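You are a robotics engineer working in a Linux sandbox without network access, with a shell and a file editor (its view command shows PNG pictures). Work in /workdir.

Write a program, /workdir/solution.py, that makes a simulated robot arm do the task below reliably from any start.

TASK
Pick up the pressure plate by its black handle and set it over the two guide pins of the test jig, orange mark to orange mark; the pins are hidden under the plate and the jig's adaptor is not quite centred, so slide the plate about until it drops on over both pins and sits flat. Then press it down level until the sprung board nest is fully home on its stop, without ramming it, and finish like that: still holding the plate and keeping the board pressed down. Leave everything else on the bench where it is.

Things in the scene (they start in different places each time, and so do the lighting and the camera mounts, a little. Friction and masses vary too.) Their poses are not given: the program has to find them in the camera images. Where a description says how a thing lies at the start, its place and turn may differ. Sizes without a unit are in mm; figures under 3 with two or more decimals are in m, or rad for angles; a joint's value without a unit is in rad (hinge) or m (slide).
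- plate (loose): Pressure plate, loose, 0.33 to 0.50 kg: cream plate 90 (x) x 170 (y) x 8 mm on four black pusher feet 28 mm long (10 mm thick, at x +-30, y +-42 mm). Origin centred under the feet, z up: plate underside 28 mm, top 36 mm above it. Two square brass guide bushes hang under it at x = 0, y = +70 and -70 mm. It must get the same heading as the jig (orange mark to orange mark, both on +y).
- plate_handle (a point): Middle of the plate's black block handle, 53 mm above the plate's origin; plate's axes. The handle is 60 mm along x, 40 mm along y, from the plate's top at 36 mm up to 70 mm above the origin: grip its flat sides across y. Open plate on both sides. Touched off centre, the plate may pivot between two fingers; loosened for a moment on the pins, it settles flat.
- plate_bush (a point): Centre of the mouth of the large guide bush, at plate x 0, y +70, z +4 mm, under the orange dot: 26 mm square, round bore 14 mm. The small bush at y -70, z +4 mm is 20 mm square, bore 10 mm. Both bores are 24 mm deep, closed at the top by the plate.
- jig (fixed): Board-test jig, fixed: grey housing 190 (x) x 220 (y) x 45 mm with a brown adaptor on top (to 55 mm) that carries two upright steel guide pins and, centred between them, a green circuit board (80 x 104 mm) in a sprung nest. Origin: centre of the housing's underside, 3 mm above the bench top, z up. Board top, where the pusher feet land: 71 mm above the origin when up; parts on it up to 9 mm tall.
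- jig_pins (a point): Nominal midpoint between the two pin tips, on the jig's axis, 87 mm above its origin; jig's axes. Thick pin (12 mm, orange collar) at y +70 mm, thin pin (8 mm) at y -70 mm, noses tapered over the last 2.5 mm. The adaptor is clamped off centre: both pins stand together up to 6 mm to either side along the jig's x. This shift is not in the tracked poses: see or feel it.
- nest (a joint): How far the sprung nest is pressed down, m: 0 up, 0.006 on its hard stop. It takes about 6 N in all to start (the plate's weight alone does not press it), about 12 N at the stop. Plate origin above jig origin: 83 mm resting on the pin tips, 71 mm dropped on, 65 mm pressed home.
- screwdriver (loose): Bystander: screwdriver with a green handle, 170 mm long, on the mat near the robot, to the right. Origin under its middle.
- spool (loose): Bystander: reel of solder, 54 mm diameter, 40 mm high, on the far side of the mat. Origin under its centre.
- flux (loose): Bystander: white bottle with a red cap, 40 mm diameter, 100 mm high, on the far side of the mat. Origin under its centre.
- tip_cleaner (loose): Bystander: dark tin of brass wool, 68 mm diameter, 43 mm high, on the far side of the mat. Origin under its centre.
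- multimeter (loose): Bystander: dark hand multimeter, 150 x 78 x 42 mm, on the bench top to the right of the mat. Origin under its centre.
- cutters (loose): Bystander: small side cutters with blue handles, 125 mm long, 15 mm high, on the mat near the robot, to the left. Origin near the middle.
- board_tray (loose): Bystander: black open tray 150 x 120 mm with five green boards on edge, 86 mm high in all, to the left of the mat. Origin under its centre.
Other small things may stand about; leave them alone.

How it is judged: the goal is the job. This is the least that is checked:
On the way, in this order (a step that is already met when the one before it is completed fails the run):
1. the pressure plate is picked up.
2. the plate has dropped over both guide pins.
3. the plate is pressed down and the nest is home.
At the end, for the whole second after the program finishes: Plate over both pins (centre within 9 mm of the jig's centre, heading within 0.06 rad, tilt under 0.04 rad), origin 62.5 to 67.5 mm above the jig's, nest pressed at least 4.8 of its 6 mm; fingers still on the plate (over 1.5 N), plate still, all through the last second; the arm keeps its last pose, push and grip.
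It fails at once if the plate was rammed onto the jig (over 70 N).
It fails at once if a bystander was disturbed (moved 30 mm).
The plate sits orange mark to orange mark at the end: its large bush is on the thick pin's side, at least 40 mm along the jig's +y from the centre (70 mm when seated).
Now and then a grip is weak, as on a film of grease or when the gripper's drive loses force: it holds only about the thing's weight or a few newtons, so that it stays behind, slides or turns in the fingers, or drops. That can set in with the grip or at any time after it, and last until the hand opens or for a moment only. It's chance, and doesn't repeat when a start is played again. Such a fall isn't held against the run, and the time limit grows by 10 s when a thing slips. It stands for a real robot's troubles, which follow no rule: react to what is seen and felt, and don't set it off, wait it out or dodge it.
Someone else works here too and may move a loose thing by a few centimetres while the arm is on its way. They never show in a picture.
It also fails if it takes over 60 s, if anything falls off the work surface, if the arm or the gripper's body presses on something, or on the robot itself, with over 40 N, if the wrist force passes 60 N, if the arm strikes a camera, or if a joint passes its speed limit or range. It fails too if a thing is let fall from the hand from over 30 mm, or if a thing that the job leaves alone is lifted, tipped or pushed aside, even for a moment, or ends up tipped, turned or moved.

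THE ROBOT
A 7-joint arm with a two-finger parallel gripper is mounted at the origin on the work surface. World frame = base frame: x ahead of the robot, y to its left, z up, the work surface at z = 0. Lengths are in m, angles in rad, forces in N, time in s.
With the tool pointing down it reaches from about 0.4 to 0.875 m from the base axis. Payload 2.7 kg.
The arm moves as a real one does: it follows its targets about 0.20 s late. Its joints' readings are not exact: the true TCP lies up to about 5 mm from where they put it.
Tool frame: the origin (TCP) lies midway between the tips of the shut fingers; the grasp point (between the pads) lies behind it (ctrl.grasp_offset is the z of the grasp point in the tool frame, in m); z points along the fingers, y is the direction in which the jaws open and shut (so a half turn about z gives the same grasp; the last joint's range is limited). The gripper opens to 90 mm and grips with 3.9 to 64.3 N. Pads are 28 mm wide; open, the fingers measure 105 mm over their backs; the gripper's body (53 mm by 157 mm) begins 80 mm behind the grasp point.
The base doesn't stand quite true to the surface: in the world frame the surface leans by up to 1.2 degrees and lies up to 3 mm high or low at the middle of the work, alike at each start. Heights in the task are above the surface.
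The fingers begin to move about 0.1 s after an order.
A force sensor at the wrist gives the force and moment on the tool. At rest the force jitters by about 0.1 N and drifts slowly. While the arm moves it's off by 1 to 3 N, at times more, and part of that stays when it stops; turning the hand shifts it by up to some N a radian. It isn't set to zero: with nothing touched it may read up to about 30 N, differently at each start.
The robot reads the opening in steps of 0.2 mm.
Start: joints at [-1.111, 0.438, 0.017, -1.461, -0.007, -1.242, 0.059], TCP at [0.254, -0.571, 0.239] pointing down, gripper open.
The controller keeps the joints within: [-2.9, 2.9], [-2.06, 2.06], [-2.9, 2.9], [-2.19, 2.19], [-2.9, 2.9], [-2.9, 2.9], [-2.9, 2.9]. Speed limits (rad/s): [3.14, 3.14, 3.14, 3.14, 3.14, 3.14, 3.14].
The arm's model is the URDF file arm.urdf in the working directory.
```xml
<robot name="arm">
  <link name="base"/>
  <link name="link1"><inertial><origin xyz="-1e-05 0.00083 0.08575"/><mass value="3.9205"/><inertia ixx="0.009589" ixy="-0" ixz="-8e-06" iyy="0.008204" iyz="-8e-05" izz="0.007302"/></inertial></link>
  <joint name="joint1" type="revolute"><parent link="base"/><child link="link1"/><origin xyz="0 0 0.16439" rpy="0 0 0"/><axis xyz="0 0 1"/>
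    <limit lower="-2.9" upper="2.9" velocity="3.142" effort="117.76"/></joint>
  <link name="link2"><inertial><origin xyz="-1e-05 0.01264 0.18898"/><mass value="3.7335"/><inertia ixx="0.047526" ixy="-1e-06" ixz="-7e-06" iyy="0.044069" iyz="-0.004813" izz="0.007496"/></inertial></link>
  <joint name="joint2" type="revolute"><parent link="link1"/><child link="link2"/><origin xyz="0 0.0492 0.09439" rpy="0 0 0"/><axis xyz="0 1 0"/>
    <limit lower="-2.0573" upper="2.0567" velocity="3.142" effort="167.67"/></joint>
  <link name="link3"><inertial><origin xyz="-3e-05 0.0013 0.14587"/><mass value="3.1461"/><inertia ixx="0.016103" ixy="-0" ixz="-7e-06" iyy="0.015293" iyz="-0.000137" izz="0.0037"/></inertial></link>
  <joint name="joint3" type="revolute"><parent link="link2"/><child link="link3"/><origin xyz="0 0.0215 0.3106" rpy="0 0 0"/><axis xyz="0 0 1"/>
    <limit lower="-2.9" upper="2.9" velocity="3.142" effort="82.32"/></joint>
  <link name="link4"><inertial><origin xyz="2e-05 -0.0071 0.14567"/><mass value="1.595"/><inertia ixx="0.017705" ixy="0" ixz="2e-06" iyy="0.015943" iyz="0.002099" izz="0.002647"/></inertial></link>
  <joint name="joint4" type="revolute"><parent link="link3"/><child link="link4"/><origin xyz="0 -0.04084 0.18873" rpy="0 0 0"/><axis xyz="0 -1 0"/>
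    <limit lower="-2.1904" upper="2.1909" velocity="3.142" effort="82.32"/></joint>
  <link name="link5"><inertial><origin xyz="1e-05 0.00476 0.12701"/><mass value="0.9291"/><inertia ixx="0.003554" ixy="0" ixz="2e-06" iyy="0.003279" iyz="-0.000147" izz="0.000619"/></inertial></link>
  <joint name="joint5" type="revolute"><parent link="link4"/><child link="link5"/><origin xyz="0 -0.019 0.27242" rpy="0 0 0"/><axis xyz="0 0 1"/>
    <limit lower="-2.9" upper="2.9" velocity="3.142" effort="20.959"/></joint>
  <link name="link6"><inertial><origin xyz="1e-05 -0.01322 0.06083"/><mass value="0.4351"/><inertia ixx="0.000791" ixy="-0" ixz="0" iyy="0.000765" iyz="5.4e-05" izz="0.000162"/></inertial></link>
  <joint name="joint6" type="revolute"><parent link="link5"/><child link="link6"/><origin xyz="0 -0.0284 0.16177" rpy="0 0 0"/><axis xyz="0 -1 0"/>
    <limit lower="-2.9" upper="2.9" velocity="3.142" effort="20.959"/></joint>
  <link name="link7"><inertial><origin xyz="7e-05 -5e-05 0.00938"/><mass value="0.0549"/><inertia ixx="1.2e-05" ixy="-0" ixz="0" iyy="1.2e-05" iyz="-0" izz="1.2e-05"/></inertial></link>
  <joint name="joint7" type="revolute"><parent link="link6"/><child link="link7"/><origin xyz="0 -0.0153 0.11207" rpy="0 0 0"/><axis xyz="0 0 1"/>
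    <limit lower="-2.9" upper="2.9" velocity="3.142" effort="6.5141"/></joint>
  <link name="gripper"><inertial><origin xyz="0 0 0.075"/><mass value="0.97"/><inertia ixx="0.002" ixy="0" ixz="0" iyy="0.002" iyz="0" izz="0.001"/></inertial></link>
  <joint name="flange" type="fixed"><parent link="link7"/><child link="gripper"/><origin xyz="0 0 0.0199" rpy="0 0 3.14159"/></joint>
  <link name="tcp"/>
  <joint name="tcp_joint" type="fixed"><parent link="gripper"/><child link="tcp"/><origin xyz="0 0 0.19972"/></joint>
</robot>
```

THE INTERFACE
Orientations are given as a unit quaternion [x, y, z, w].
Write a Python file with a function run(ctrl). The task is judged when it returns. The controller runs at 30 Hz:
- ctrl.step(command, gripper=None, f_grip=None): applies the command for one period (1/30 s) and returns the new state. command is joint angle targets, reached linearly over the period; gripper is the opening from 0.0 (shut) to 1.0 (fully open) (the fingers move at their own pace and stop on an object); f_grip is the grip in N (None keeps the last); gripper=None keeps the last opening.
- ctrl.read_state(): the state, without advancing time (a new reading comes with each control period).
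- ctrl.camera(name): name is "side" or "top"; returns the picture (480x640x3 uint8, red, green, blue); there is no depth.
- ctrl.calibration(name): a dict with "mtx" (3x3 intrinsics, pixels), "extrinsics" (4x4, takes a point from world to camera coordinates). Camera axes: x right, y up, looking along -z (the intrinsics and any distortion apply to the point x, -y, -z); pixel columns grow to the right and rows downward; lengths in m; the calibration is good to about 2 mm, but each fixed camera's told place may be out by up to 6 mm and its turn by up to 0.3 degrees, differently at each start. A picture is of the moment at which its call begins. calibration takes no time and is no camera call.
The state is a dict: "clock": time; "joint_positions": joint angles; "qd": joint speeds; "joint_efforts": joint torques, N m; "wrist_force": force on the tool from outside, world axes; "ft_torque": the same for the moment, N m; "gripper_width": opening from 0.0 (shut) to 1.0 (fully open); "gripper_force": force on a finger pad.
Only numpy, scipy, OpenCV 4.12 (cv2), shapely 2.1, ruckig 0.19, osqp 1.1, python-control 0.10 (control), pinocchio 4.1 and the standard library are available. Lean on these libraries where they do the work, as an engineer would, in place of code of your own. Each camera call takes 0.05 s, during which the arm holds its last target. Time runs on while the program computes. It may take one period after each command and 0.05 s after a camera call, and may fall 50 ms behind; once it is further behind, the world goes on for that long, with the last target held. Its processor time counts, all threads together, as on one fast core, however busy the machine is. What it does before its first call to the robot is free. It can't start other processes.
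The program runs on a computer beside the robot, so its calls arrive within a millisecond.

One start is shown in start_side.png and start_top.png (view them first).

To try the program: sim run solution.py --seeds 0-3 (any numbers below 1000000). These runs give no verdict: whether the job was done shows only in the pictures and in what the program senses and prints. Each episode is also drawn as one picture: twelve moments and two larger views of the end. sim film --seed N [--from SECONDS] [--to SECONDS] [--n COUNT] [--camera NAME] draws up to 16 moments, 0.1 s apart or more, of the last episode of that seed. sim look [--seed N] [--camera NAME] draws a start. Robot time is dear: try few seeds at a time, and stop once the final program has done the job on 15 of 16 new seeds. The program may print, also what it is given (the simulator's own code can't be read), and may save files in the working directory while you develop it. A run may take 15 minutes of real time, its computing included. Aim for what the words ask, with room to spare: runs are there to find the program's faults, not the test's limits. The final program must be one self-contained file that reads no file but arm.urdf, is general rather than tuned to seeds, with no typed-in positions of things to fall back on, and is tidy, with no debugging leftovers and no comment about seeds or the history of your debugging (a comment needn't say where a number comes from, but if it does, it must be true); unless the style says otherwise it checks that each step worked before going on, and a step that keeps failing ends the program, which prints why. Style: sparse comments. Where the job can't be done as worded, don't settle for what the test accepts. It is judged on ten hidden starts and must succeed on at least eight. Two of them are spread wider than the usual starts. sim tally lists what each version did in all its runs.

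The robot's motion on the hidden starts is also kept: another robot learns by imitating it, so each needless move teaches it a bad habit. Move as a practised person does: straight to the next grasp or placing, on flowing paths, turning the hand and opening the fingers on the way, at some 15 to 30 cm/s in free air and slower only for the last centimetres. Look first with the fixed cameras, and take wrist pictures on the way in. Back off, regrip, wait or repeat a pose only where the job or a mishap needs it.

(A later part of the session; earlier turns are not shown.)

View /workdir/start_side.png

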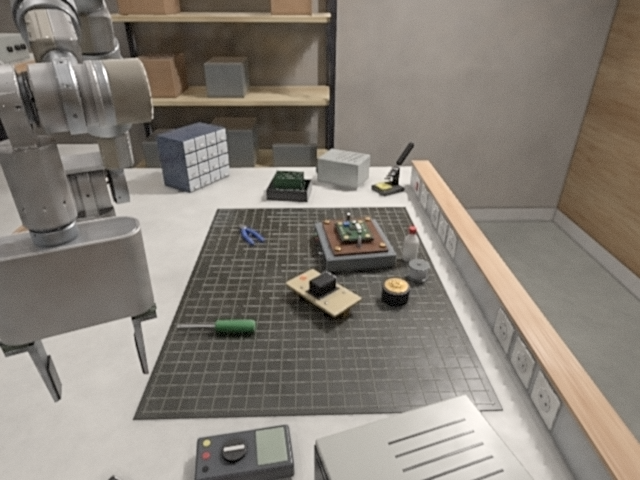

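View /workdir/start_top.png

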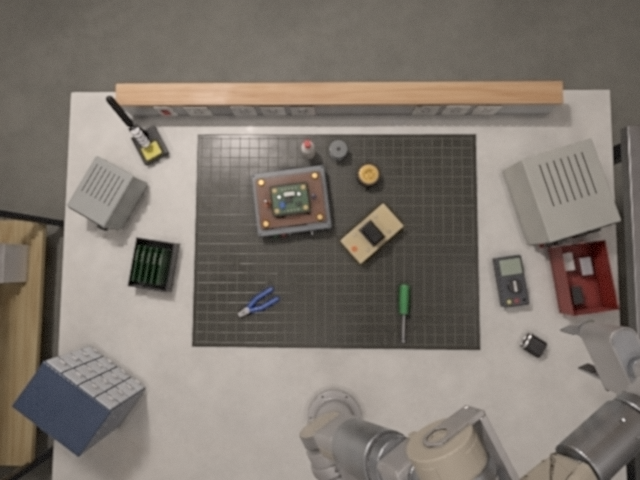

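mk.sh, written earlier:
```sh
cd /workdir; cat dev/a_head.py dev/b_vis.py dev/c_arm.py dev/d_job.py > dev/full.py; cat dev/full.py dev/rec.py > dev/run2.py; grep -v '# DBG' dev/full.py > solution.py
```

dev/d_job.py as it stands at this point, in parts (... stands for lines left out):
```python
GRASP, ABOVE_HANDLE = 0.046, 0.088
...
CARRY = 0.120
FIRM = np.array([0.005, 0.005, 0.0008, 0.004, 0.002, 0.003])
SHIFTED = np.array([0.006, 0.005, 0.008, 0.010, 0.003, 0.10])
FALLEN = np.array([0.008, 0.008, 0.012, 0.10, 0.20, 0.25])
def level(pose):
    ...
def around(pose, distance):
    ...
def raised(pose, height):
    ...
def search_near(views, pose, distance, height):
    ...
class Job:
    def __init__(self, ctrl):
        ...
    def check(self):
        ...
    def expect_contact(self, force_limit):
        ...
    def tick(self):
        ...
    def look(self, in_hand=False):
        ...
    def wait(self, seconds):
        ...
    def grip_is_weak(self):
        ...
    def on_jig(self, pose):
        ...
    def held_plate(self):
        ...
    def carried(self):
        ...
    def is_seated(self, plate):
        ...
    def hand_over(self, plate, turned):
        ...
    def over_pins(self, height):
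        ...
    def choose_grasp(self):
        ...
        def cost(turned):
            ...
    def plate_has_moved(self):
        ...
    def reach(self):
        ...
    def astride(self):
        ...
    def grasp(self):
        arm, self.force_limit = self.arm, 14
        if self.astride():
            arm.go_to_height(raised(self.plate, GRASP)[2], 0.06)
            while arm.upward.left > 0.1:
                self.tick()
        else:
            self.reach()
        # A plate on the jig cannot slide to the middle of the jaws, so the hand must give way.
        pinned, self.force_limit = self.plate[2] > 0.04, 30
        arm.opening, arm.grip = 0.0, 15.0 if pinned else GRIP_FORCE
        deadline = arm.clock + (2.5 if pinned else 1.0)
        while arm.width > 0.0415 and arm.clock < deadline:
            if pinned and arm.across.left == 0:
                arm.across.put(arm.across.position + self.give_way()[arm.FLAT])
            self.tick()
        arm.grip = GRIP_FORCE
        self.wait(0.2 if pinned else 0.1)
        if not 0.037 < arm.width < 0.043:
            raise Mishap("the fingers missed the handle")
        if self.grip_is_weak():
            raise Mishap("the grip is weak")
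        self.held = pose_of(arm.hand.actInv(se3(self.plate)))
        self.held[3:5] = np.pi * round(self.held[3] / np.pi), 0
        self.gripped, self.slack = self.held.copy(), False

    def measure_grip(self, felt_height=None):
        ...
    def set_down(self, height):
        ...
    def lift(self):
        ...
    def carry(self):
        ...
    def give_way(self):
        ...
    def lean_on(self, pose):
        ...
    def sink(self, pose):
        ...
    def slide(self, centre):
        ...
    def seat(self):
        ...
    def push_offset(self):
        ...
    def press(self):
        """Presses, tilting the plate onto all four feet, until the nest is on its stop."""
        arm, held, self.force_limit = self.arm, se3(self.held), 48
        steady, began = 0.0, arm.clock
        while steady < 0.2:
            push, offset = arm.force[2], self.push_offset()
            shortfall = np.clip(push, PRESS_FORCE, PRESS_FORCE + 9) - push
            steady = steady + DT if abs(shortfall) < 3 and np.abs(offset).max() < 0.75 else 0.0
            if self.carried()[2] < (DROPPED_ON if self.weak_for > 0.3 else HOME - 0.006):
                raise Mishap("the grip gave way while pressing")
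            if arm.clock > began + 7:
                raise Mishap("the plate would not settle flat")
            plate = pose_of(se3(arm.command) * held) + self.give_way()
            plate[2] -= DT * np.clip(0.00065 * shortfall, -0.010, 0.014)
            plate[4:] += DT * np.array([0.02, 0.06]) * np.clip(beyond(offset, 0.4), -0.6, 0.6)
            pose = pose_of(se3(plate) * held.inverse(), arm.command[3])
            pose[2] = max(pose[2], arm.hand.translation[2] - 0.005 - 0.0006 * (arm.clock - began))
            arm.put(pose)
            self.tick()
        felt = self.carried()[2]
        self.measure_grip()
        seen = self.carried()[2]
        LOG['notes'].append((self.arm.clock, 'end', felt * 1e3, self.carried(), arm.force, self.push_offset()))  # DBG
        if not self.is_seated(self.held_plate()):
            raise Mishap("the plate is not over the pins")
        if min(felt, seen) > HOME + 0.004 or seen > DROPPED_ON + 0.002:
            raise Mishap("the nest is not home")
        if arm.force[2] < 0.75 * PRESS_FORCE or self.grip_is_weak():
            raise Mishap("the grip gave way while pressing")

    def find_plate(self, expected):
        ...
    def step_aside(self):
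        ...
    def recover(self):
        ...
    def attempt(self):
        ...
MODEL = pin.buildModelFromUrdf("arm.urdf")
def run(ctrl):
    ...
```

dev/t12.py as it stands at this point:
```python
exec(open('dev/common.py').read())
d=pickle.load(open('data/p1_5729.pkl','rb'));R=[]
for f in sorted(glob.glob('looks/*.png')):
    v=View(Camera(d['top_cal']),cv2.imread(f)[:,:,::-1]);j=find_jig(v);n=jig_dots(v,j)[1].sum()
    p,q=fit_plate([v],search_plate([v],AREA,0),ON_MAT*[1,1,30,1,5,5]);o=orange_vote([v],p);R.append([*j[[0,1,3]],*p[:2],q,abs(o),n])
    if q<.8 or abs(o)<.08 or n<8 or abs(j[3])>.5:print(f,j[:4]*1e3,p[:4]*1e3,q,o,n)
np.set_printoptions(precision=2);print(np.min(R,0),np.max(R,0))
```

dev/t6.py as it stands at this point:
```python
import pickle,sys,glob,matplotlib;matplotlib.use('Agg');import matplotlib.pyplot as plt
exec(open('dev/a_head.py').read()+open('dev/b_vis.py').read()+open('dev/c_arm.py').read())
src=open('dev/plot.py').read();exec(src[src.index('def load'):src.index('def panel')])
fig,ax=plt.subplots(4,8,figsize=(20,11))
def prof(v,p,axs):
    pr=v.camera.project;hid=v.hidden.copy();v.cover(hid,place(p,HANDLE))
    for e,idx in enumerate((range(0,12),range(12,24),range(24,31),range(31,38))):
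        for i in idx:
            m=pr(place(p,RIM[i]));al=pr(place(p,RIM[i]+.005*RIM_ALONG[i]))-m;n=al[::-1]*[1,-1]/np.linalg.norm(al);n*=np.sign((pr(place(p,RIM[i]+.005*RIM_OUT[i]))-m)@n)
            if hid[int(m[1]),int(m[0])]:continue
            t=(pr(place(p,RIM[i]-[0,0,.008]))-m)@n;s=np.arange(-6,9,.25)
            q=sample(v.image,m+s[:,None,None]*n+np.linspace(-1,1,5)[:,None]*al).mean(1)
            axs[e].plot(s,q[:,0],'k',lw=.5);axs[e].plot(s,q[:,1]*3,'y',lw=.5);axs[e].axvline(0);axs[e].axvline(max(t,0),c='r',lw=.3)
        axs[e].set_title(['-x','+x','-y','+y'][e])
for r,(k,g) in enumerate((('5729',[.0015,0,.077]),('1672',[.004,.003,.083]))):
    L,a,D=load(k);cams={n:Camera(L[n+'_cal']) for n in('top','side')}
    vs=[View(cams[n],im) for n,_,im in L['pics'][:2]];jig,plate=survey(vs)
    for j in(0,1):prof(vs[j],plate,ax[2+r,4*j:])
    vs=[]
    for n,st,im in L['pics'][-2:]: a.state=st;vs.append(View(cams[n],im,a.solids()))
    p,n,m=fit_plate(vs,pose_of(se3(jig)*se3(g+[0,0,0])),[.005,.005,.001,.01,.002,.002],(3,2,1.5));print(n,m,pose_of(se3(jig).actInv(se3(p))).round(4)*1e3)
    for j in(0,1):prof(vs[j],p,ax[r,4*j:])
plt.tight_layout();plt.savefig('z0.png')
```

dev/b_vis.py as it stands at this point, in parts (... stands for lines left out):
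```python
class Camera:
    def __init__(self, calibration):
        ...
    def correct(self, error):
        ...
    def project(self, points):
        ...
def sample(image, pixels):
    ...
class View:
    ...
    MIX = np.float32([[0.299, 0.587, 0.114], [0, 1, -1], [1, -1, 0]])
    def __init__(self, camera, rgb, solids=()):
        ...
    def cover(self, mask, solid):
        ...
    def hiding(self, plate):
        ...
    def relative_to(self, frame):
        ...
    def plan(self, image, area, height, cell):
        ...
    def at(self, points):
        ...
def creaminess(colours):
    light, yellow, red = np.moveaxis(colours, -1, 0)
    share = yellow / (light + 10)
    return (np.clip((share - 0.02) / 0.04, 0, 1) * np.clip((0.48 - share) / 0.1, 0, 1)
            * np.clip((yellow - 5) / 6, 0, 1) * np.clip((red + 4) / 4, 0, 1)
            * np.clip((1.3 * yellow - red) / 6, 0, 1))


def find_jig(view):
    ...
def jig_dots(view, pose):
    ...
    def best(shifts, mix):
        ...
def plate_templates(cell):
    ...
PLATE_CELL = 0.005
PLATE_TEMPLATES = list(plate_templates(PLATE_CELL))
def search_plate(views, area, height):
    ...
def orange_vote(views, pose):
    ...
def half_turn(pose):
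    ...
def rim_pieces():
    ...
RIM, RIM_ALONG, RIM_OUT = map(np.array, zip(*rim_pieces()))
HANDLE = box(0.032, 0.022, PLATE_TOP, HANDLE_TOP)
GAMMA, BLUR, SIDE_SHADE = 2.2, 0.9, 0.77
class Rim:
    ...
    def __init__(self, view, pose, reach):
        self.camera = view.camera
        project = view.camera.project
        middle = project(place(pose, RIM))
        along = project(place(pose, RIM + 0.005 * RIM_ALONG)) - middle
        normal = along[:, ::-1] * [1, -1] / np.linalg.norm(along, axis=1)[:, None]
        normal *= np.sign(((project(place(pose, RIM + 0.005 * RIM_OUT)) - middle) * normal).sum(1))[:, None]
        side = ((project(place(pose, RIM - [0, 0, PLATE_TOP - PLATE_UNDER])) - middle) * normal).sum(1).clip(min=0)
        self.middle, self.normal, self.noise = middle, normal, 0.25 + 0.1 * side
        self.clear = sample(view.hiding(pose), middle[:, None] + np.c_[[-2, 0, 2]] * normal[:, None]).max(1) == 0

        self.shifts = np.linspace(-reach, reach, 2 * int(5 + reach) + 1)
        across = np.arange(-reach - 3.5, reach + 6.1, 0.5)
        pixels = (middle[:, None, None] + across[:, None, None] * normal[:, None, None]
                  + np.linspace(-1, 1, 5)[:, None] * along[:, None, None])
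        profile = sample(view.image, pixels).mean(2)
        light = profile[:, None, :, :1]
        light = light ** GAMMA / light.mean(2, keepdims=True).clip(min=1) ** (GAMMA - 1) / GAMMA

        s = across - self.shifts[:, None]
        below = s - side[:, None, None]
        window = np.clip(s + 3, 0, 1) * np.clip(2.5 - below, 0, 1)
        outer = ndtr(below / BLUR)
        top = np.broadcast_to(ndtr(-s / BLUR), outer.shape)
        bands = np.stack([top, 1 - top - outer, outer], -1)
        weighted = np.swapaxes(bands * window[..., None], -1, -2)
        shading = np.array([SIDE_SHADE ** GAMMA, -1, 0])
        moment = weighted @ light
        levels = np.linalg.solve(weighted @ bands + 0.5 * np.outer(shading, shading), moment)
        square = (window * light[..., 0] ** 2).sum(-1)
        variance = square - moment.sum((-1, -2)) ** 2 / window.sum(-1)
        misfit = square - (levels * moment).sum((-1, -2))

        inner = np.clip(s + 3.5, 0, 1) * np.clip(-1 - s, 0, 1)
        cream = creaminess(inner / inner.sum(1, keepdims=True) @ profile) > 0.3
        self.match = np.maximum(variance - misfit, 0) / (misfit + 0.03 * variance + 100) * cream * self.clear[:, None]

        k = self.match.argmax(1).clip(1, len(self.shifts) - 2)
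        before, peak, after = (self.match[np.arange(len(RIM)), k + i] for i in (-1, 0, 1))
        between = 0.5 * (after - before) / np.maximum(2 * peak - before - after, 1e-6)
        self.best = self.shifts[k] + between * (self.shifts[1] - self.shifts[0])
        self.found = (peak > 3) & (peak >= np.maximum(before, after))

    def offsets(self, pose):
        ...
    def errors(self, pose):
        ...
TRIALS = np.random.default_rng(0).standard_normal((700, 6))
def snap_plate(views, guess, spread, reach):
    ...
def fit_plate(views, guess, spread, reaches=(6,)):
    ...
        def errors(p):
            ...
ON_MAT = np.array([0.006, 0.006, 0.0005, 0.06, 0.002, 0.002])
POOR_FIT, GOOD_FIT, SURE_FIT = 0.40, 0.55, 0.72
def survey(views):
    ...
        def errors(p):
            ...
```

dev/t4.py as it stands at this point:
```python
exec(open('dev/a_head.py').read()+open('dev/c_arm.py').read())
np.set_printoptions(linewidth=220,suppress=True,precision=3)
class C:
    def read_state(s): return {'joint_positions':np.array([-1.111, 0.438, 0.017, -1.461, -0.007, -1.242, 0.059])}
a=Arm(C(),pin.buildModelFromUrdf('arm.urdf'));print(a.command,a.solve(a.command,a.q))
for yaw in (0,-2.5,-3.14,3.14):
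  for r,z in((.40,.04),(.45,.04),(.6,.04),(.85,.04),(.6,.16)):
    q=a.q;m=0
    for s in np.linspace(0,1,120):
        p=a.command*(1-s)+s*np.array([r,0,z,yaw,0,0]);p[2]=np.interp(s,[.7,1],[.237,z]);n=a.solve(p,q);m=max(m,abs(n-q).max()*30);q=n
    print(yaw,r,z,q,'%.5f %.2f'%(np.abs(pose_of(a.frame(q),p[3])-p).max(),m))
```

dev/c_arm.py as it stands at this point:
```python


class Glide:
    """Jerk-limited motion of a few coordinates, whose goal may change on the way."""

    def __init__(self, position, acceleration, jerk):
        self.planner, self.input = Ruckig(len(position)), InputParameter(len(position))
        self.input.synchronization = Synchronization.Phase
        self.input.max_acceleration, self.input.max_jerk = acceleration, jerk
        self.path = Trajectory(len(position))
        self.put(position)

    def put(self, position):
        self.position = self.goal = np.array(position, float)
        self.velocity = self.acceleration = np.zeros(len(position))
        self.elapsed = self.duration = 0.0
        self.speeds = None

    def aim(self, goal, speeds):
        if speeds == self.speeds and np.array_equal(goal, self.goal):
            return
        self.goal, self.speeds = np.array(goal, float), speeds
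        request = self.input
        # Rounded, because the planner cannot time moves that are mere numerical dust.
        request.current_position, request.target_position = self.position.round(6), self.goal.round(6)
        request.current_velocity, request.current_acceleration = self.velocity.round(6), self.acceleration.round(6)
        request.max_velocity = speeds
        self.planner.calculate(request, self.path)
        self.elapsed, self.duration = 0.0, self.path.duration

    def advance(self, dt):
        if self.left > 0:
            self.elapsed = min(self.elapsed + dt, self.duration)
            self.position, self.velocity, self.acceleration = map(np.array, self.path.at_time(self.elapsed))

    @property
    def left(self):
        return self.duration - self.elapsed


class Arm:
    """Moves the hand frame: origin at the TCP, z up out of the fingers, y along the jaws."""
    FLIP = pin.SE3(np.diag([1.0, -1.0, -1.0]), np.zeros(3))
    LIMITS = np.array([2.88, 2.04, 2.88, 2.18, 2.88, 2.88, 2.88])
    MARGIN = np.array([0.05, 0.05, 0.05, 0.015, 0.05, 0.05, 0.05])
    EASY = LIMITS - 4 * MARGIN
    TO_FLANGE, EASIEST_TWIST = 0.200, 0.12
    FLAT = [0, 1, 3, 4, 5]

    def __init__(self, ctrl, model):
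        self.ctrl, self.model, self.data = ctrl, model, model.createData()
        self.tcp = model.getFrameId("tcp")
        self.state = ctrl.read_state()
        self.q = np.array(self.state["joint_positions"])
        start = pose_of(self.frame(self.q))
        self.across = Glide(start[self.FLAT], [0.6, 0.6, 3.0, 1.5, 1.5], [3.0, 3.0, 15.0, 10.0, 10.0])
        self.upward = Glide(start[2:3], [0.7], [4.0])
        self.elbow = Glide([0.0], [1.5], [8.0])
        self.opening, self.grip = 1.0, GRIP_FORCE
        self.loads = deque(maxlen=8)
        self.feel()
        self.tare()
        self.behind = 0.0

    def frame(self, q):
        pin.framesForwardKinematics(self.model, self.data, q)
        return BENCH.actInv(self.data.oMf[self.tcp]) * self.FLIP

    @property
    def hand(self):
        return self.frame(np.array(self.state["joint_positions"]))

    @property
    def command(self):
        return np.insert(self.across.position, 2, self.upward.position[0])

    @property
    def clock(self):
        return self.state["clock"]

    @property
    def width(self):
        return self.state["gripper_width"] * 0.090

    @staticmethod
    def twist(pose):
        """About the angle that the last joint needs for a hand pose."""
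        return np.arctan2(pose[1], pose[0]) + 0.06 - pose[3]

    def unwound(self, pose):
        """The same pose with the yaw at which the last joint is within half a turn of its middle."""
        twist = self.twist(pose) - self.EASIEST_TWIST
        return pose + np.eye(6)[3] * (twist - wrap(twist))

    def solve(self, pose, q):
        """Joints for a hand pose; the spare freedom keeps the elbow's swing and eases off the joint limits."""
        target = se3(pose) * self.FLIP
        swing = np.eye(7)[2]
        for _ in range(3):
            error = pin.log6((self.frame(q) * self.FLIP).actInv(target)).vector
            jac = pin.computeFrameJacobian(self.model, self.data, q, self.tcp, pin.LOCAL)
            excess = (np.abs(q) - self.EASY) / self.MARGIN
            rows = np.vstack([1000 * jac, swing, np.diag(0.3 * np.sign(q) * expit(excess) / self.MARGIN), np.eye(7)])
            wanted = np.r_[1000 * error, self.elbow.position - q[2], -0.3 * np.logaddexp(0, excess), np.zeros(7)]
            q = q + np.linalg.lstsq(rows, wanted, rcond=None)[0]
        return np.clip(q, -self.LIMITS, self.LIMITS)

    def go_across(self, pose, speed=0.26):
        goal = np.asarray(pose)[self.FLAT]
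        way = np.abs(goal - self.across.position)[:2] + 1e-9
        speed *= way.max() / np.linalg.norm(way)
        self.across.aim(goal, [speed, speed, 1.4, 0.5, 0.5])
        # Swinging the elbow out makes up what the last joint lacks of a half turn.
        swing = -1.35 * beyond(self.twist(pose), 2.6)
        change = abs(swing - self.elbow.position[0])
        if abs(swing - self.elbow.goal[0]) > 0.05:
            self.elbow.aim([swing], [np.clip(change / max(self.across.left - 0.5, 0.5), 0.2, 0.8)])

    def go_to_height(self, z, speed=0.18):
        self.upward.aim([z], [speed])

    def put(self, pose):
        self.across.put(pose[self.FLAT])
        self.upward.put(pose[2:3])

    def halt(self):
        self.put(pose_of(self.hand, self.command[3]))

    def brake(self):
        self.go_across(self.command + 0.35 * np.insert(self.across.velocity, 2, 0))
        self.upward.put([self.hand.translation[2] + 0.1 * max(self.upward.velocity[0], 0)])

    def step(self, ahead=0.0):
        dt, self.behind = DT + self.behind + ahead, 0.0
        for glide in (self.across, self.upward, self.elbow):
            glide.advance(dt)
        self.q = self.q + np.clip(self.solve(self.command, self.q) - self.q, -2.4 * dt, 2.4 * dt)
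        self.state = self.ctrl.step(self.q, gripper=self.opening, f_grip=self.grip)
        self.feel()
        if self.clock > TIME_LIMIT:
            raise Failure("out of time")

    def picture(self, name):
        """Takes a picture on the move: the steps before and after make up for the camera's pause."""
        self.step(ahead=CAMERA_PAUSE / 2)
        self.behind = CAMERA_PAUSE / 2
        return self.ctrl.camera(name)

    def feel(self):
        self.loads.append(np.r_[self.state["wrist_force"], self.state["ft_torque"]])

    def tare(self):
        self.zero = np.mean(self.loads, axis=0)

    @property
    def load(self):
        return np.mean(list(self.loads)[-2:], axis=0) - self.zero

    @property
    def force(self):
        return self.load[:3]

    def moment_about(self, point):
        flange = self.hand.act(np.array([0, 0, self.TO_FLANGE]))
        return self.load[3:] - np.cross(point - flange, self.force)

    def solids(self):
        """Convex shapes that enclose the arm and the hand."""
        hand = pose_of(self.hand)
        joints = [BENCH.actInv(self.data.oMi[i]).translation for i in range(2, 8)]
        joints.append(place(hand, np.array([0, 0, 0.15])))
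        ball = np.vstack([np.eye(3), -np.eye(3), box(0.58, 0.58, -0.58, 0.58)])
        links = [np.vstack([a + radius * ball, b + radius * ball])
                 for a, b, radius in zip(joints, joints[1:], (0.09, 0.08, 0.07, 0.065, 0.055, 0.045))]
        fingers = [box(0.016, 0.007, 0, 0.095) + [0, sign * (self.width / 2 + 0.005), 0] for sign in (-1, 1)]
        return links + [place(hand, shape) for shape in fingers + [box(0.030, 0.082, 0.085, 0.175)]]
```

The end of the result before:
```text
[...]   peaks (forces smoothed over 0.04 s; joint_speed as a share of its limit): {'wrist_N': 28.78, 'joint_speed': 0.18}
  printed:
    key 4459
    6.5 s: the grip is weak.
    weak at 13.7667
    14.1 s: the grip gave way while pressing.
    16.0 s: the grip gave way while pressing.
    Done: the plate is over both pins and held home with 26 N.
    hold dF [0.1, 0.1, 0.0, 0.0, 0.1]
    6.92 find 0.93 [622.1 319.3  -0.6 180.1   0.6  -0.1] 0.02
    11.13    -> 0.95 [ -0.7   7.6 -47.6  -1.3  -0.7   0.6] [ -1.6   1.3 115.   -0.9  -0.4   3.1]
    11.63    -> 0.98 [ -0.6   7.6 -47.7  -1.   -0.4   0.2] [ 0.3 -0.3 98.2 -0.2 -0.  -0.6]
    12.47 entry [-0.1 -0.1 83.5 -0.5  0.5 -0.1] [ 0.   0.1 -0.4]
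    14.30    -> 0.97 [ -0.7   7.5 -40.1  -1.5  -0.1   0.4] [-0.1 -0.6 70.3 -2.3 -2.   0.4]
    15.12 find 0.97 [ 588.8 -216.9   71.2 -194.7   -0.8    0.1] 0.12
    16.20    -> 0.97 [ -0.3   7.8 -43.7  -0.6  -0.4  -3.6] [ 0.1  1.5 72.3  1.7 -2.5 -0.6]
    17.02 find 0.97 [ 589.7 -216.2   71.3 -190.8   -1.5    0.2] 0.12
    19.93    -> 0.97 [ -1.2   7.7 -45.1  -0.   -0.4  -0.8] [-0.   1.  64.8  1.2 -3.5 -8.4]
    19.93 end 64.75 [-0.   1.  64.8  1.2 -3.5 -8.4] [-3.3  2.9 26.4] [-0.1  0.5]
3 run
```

```bash
cd /workdir; python dev/plot.py f3688:11.5:13.7 f8646:13.3:16 f4459:17.2:20
```

View /workdir/z0.png

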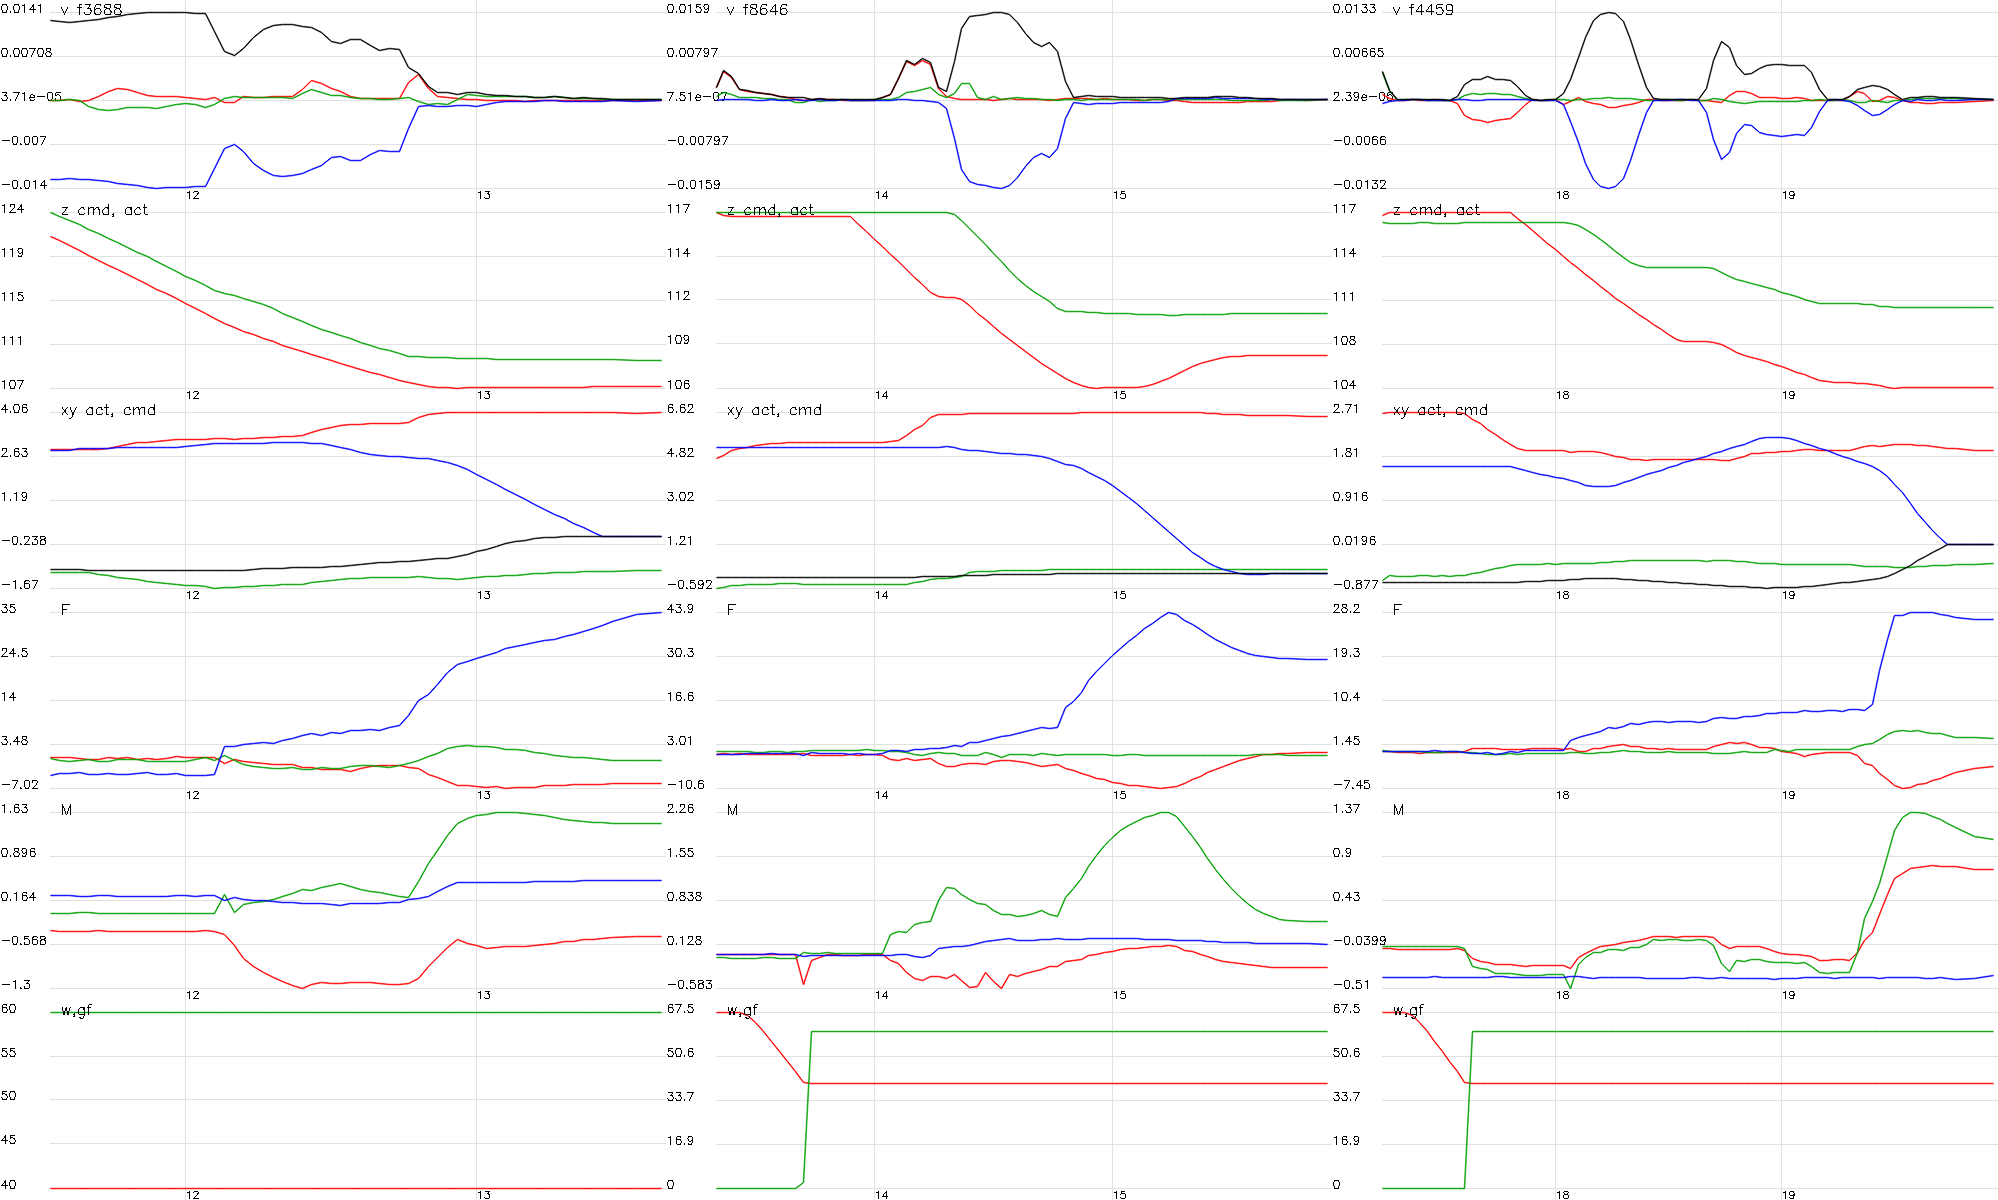

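```bash
cd /workdir; python - <<'E'
s=open('dev/d_job.py').read()
def rep(a,b):
    global s
    assert s.count(a)==1,a
    s=s.replace(a,b)
rep("self.gripped, self.slack = self.held.copy(), False","self.gripped, self.weak_for, self.slack = self.held.copy(), 0.0, False")
rep("            plate = pose_of(se3(arm.command) * held) + self.give_way()\n","            plate = pose_of(se3(arm.command) * held)\n            if push < 0.6 * PRESS_FORCE:\n                plate += self.give_way()\n")
rep("0.00065 * shortfall","0.0006 * shortfall");rep("PRESS_FORCE + 9","PRESS_FORCE + 7")
open('dev/d_job.py','w').write(s)
E
sh dev/mk.sh; for s in 156 135 172 216; do sim run dev/run2.py --seeds $s | cut -c1-200 | grep -v -e ' grip [01]' -e '1 run'; done
```

```text
seed 156: ran (15.07 s)
  peaks (forces smoothed over 0.04 s; joint_speed as a share of its limit): {'wrist_N': 23.28, 'joint_speed': 0.5}; upsets: ['plate was moved 20 mm at 3.5 s']
  printed:
    key 3792
    Done: the plate is over both pins and held home with 28 N.
    hold dF [-0.1, 0.0, 0.1, 0.1, 0.1]
    3.78 track 0.91 [-19.6   3.9  -0.4  -0.1   0.1   0. ] [489.3 155.3 131.  106.5   8.2  -8.2]
    9.30    -> 0.91 [  -0.1    2.2  -46.2 3139.5   -1.1   -1.5] [ -0.9  -3.1 117.   -6.3  -4.5   0. ]
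    9.80    -> 0.97 [  -0.     2.1  -45.9 3142.    -0.1   -1.7] [ 0.   0.5 99.5  3.9  2.4 -0.2]
    10.67 entry [ 0.   0.  83.4  0.   0.  -0. ] [ 0.2  0.2 -0.2]
    12.67    -> 1.00 [   0.1    1.9  -46.2 3139.4   -0.5   -1.6] [ 0.1  0.2 65.4 -1.3 -7.7 -0.4]
    12.67 end 65.63 [ 0.1  0.2 65.4 -1.3 -7.7 -0.4] [-1.9  0.4 27.7] [0.3 0.1]
seed 156 drawn, picture: /workdir/pics/film_45_156.png
seed 135: ran (13.6 s)
  peaks (forces smoothed over 0.04 s; joint_speed as a share of its limit): {'wrist_N': 29.33, 'joint_speed': 0.56}
  printed:
    key 14346
    Done: the plate is over both pins and held home with 32 N.
    hold dF [-0.5, -0.5, -0.5, -0.5, -0.5]
    7.93    -> 0.57 [ -2.2   3.5 -48.5  -1.5   1.1   0.4] [ -0.6   4.5 116.5  -2.9   1.5  -5.5]
    8.40    -> 0.60 [ -1.9   3.3 -48.7  -0.7   1.1   0.4] [ 0.5  3.2 97.9  6.5  0.4 -0.3]
    9.27 entry [ 0.  -0.2 83.2  0.9 -0.5 -0. ] [0.1 0.7 0.1]
    11.20    -> 0.71 [ -1.9   3.4 -48.8  -3.1   0.5   0.9] [-0.3 -1.6 65.5 -9.5 -4.6 10.4]
    11.20 end 65.65 [-0.3 -1.6 65.5 -9.5 -4.6 10.4] [-7.4  3.6 31.9] [-0.  -0.2]
seed 135 drawn, picture: /workdir/pics/film_46_135.png
seed 172: ran (17.13 s)
  peaks (forces smoothed over 0.04 s; joint_speed as a share of its limit): {'wrist_N': 19.48, 'joint_speed': 0.32}; upsets: ['plate was moved 19 mm at 3.4 s']
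  printed:
    key 1609
    6.1 s: the grip is weak.
    Done: the plate is over both pins and held home with 22 N.
    hold dF [0.1, 0.0, 0.2, -0.0, -0.0]
    3.68 track 0.93 [16.9  9.  -0.1  0.1 -0.2  0.3] [ 395.3  206.5  192.7 2733.9   -4.1   -0.4]
    6.55 find 0.93 [ 421.1  260.2   -0.4 2920.6    0.3    0.3] 0.09
    10.90    -> 1.00 [  0.3   5.8 -48.1  -2.7   0.4  -0.5] [ -1.8  10.7 114.6   0.5   1.2   3.5]
    11.37    -> 0.98 [  0.2   6.  -47.8  -2.7   0.3  -0.9] [ 0.9  3.2 99.4 -1.9 -0.2 -1.5]
    12.23 entry [ 0.1  0.2 83.4  0.   0.2 -0.1] [-0.4  0.2  0. ]
    14.73    -> 0.98 [  0.3   6.3 -47.   -3.   -0.   -0.6] [ 0.4 -0.8 64.9 -7.3 -7.5  1.4]
    14.73 end 64.10 [ 0.4 -0.8 64.9 -7.3 -7.5  1.4] [-2.1  4.9 21.7] [-0.2 -0.1]
seed 172 drawn, picture: /workdir/pics/film_47_172.png
seed 216: ran (13.6 s)
  peaks (forces smoothed over 0.04 s; joint_speed as a share of its limit): {'wrist_N': 20.91, 'joint_speed': 0.19}; upsets: ['plate was moved 17 mm at 2.1 s']
  printed:
    key 2738
    Done: the plate is over both pins and held home with 23 N.
    hold dF [-0.0, 0.1, 0.0, 0.0, 0.1]
    2.15 track 0.59 [-0.2  0.4  1.3  0.8  0.4  0.3] [ 430.1 -203.6  234.2  -94.5   -1.2    0.3]
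    2.52 track 0.66 [14.8  8.1 -0.1  0.2 -0.9 -0.1] [ 469.1 -122.2  195.8  139.3   -1.9  -10.9]
    2.88 track 0.43 [ 0.  -0.1 -0.1 -1.8 -0.5 -0. ] [486.3 -88.2 131.  232.   -0.6 -10.4]
    3.25 track 0.47 [-0.  -0.1 -0.1 -3.2  0.2  0.1] [494.9 -80.5  91.  238.7   1.6  -0.4]
    7.20    -> 0.71 [ -1.8   5.8 -46.1  -2.6   0.4   2. ] [ -3.6   4.3 116.   -2.9  -0.3   4.8]
    7.73    -> 0.76 [ -1.8   5.7 -45.9  -0.3   0.3   1.4] [-0.3  3.6 98.6  5.2  0.3 -1.1]
    8.60 entry [ 0.1 -0.4 83.3  0.4 -0.9 -0.3] [0.  0.1 0.4]
    11.20    -> 0.88 [ -1.4   5.6 -46.2  -2.5  -0.    1.8] [ 1.4 -0.9 63.9 -7.  -4.9 -1.9]
    11.20 end 64.12 [ 1.4 -0.9 63.9 -7.  -4.9 -1.9] [-7.8  4.1 22.9] [ 0.  -0.3]
seed 216 drawn, picture: /workdir/pics/film_48_216.png
```

```bash
cd /workdir; cat > dev/t14.py <<'E'
exec(open('dev/common.py').read())
T=[]
for k,kind,sel in (('2738','track',(1,3)),('14346','grip',(0,)),('2569','grip',(0,))):
    L,a,D=load(k);cams={n:Camera(L[n+'_cal']) for n in('top','side')}
    v0=[View(cams[n],im) for n,_,im in L['pics'][:2]];jig,plate=survey(v0);P=L['pics']
    N=[n for n in L['notes'] if n[1]==kind]
    for s in sel:
        i=max(i for i in range(len(P)) if P[i][1]['clock']<N[s][0]);vs=[]
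        for n,st,im in P[i-1:i+1]:
            a.state=st;v=View(cams[n],im,a.solids());vs.append(v if kind=='track' else v.relative_to(a.hand))
        p,q=fit_plate(vs,plate+[.0148,.008,0,0,0,0],ON_MAT) if kind=='track' else fit_plate(vs,np.r_[0,0,-.046,0,0,0],FIRM);print(k,q)
        for v,(n,_,im) in zip(vs,P[i-1:i+1]):
            r=Rim(v,p,1.2);print(n,r.clear.sum(),r.found.sum(),v.at(place(p,np.array([[[.03,.06,.036],[-.03,.06,.036],[.03,-.06,.036],[-.03,-.06,.036]]])))[0].ravel())
            T.append(tile(im,r.middle.mean(0),(r.middle+r.best[:,None]*r.normal)[r.found],r.middle[r.clear]))
cv2.imwrite('z0.png',np.vstack([np.hstack(T[i:i+4]) for i in range(0,len(T),4)])[:,:,::-1])
E
python dev/t14.py
```

View /workdir/z0.png

```text
2738 0.8
side 32 19 [143.6   4.    4.  176.2  13.    8.2 199.1   8.1   5.4 186.3  11.3   6.9]
top 38 37 [148.8  18.9  10.8 150.9  18.8  12.  144.2  19.3  11.4 145.8  18.4  12.2]
2738 0.41304347826086957
side 32 17 [142.9   3.7   3.  173.1  12.5   8.3 198.9   8.4   5.5 188.   10.2   6.2]
top 14 2 [145.4   3.1   3.4 139.7   4.6   5.1 115.6   7.    6.4  43.4   0.1   1.4]
14346 0.5666666666666667
top 3 3 [160.1  -9.4  -2.2 102.2  11.2   8.4 104.   -7.7  -2.8 157.8  18.8  11.2]
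side 27 15 [ 84.1   4.5   1.  203.5   9.2   6.  158.6  14.9   8.  191.9  10.9   6.4]
2569 0.6052631578947368
top 12 12 [105.5  -4.8  -1.4 125.4  15.5   9.  172.8  17.6  10.  165.4  20.1  11.9]
side 26 11 [172.6   9.    8.2  38.2   1.8   2.4 180.6  15.6  11.6 168.9  15.6  10.9]
```

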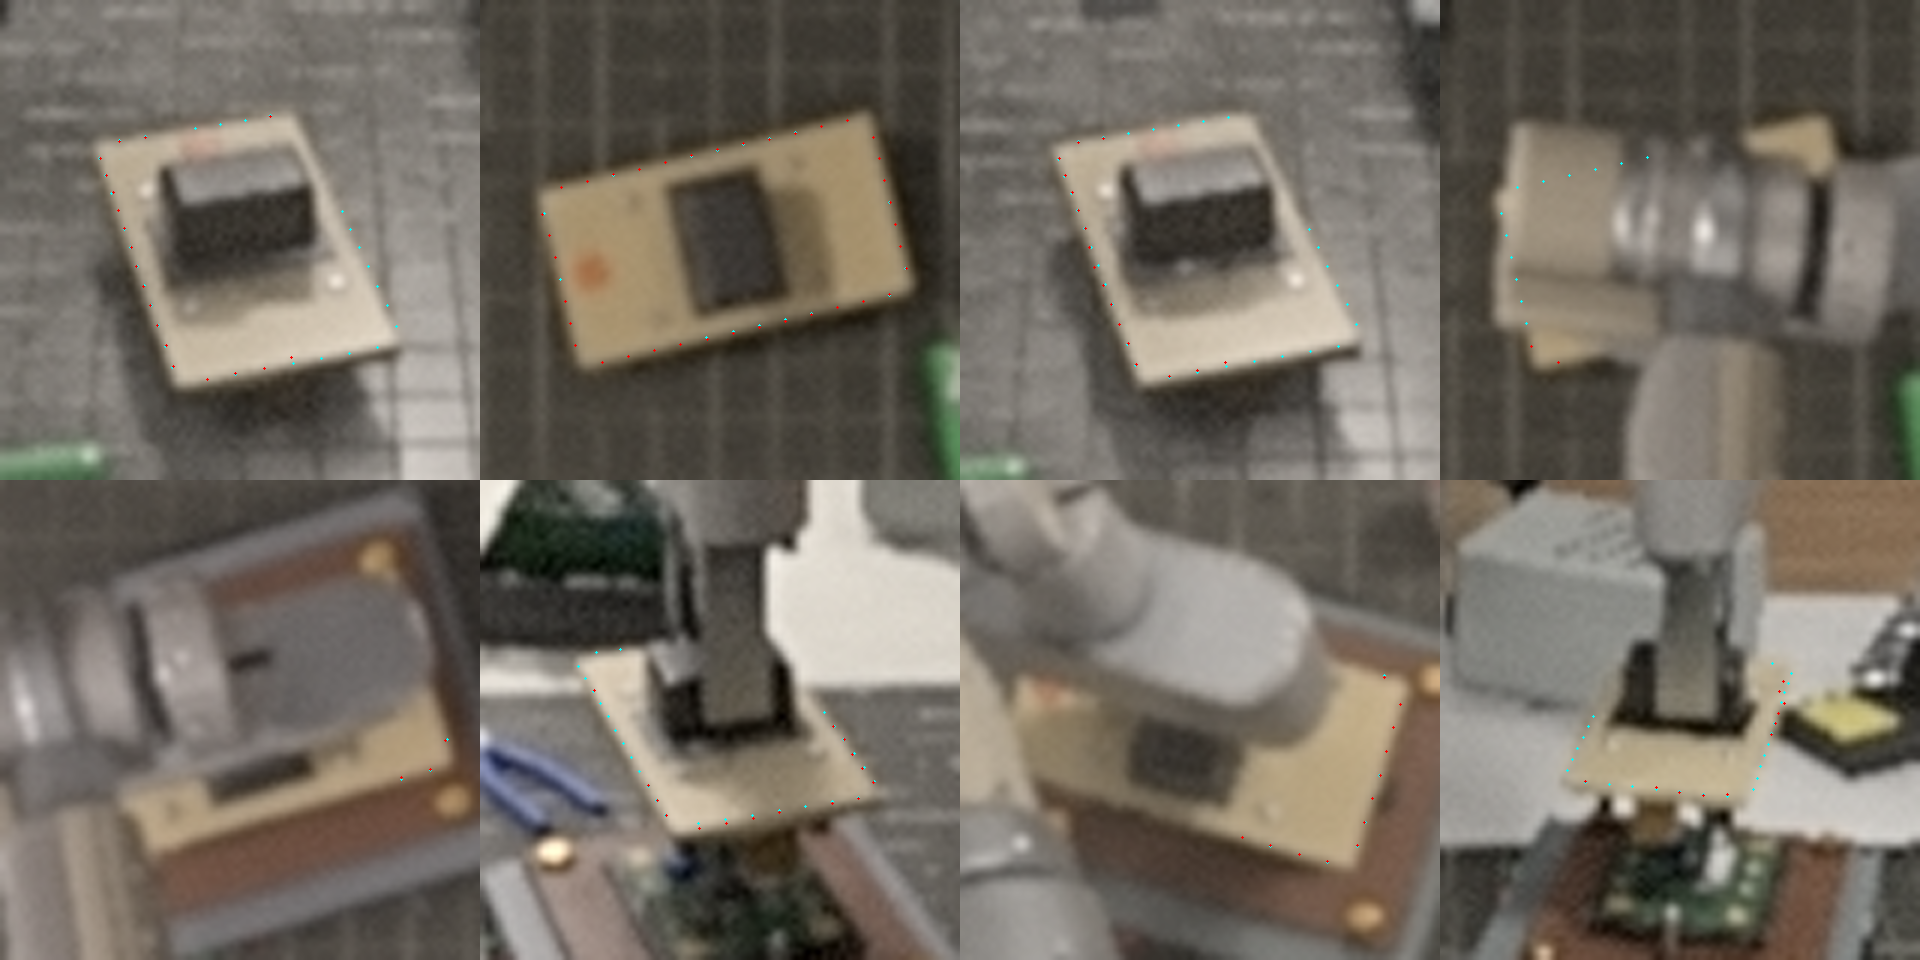

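```bash
cd /workdir; cat > dev/t15.py <<'E'
exec(open('dev/common.py').read())
Q=[];W=[];C=[]
for f in sorted(glob.glob('data/[rf]*.pkl')):
    k=f[6:-4] if f[5]=='r' else f[5:-4]
    L,a,D=load(k);cams={n:Camera(L[n+'_cal']) for n in('top','side')}
    v0=[View(cams[n],im) for n,_,im in L['pics'][:2]];jig,plate=survey(v0);P=L['pics']
    for N in L['notes']:
        if N[1] not in('track','   ->'):continue
        if N[1]=='track' and np.abs(N[3][:2]).max()>.006: plate=plate+N[3]
        if any(n[1]=='find' and n[0]<N[0] for n in L['notes']) and N[1]=='track':continue
        i=max(i for i in range(len(P)) if P[i][1]['clock']<N[0]);vs=[]
        for n,st,im in P[i-1:i+1]:
            a.state=st;v=View(cams[n],im,a.solids());vs.append(v if N[1]=='track' else v.relative_to(a.hand))
        if N[1]=='track':
            if N[2]<.62 and k!='2738':continue
            Q.append(fit_plate(vs,plate,ON_MAT,())[1])
            for d in([.017,0],[0,.017],[-.03,.02]):
                g=plate+np.r_[d,0,0,0,0];p,q=fit_plate(vs,search_near(vs,g,.075,0),ON_MAT);W.append((fit_plate(vs,g,ON_MAT,())[1],q,np.hypot(*(p-plate)[:2])*1e3))
        else:
            g=N[3].copy();g[:2]=0;p,q=fit_plate(vs,g,FIRM);C.append((q,np.hypot(*(p-N[3])[:2])*1e3))
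np.set_printoptions(precision=2)
for n,x in(('track q',Q),('moved: stale q, found q, err',W),('hand q, diff',C)):print(n,len(x));print(np.percentile(x,[0,2,10,50,90,98,100],axis=0).T)
E
OMP_NUM_THREADS=1 python dev/t15.py
python - <<'E'
def rep(a,b):
    global s
    assert s.count(a)==1,a
    s=s.replace(a,b)
s=open('dev/b_vis.py').read()
rep("(share - 0.02) / 0.04","(share - 0.01) / 0.04");rep("(yellow - 5) / 6","(yellow - 2) / 7");rep("(1.3 * yellow - red) / 6","(1.3 * yellow - red + 1) / 6");rep("@ profile) > 0.3","@ profile) > 0.08")
open('dev/b_vis.py','w').write(s)
s=open('dev/c_arm.py').read()
rep('''        links = [np.vstack([a + radius * ball, b + radius * ball])
                 for a, b, radius in zip(joints, joints[1:], (0.09, 0.08, 0.07, 0.065, 0.055, 0.045))]
''','''        rods = list(zip(joints, joints[1:], (0.09, 0.08, 0.07, 0.055, 0.040, 0.036)))
        wrist = BENCH.actInv(self.data.oMi[6])
        rods.append((wrist.translation, wrist.act(np.array([0, 0.060, 0])), 0.042))
        links = [np.vstack([a + radius * ball, b + radius * ball]) for a, b, radius in rods]
''')
open('dev/c_arm.py','w').write(s)
E
sh dev/mk.sh; OMP_NUM_THREADS=1 python dev/t15.py; python dev/t12.py; python dev/t14.py | grep -v -e top -e side
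```

View /workdir/z0.png

```text
track q 111
[0.06 0.39 0.79 0.93 0.97 0.98 0.98]
moved: stale q, found q, err 333
[[ 0.    0.    0.    0.18  0.53  0.61  0.75]
 [ 0.11  0.32  0.67  0.93  0.97  0.98  0.98]
 [ 0.    0.01  0.03  0.13  2.3  35.01 69.08]]
hand q, diff 49
[[0.6  0.63 0.73 0.9  0.98 1.   1.  ]
 [0.01 0.01 0.03 0.08 0.33 0.54 0.7 ]]
track q 111
[0.16 0.44 0.9  0.96 0.98 1.   1.  ]
moved: stale q, found q, err 333
[[ 0.    0.    0.03  0.25  0.58  0.68  0.79]
 [ 0.1   0.23  0.7   0.96  0.98  1.    1.  ]
 [ 0.02  0.02  0.03  0.13 18.75 56.07 65.24]]
hand q, diff 49
[[0.84 0.87 0.89 0.97 1.   1.   1.  ]
 [0.01 0.02 0.04 0.17 0.67 1.05 1.14]]
[ 0.42 -0.31 -0.31  0.4  -0.37  0.85  0.11  8.  ] [0.71 0.31 0.32 0.69 0.35 1.   0.12 8.  ]
2738 0.9565217391304348
2738 0.8611111111111112
14346 0.9375
2569 0.6153846153846154
```

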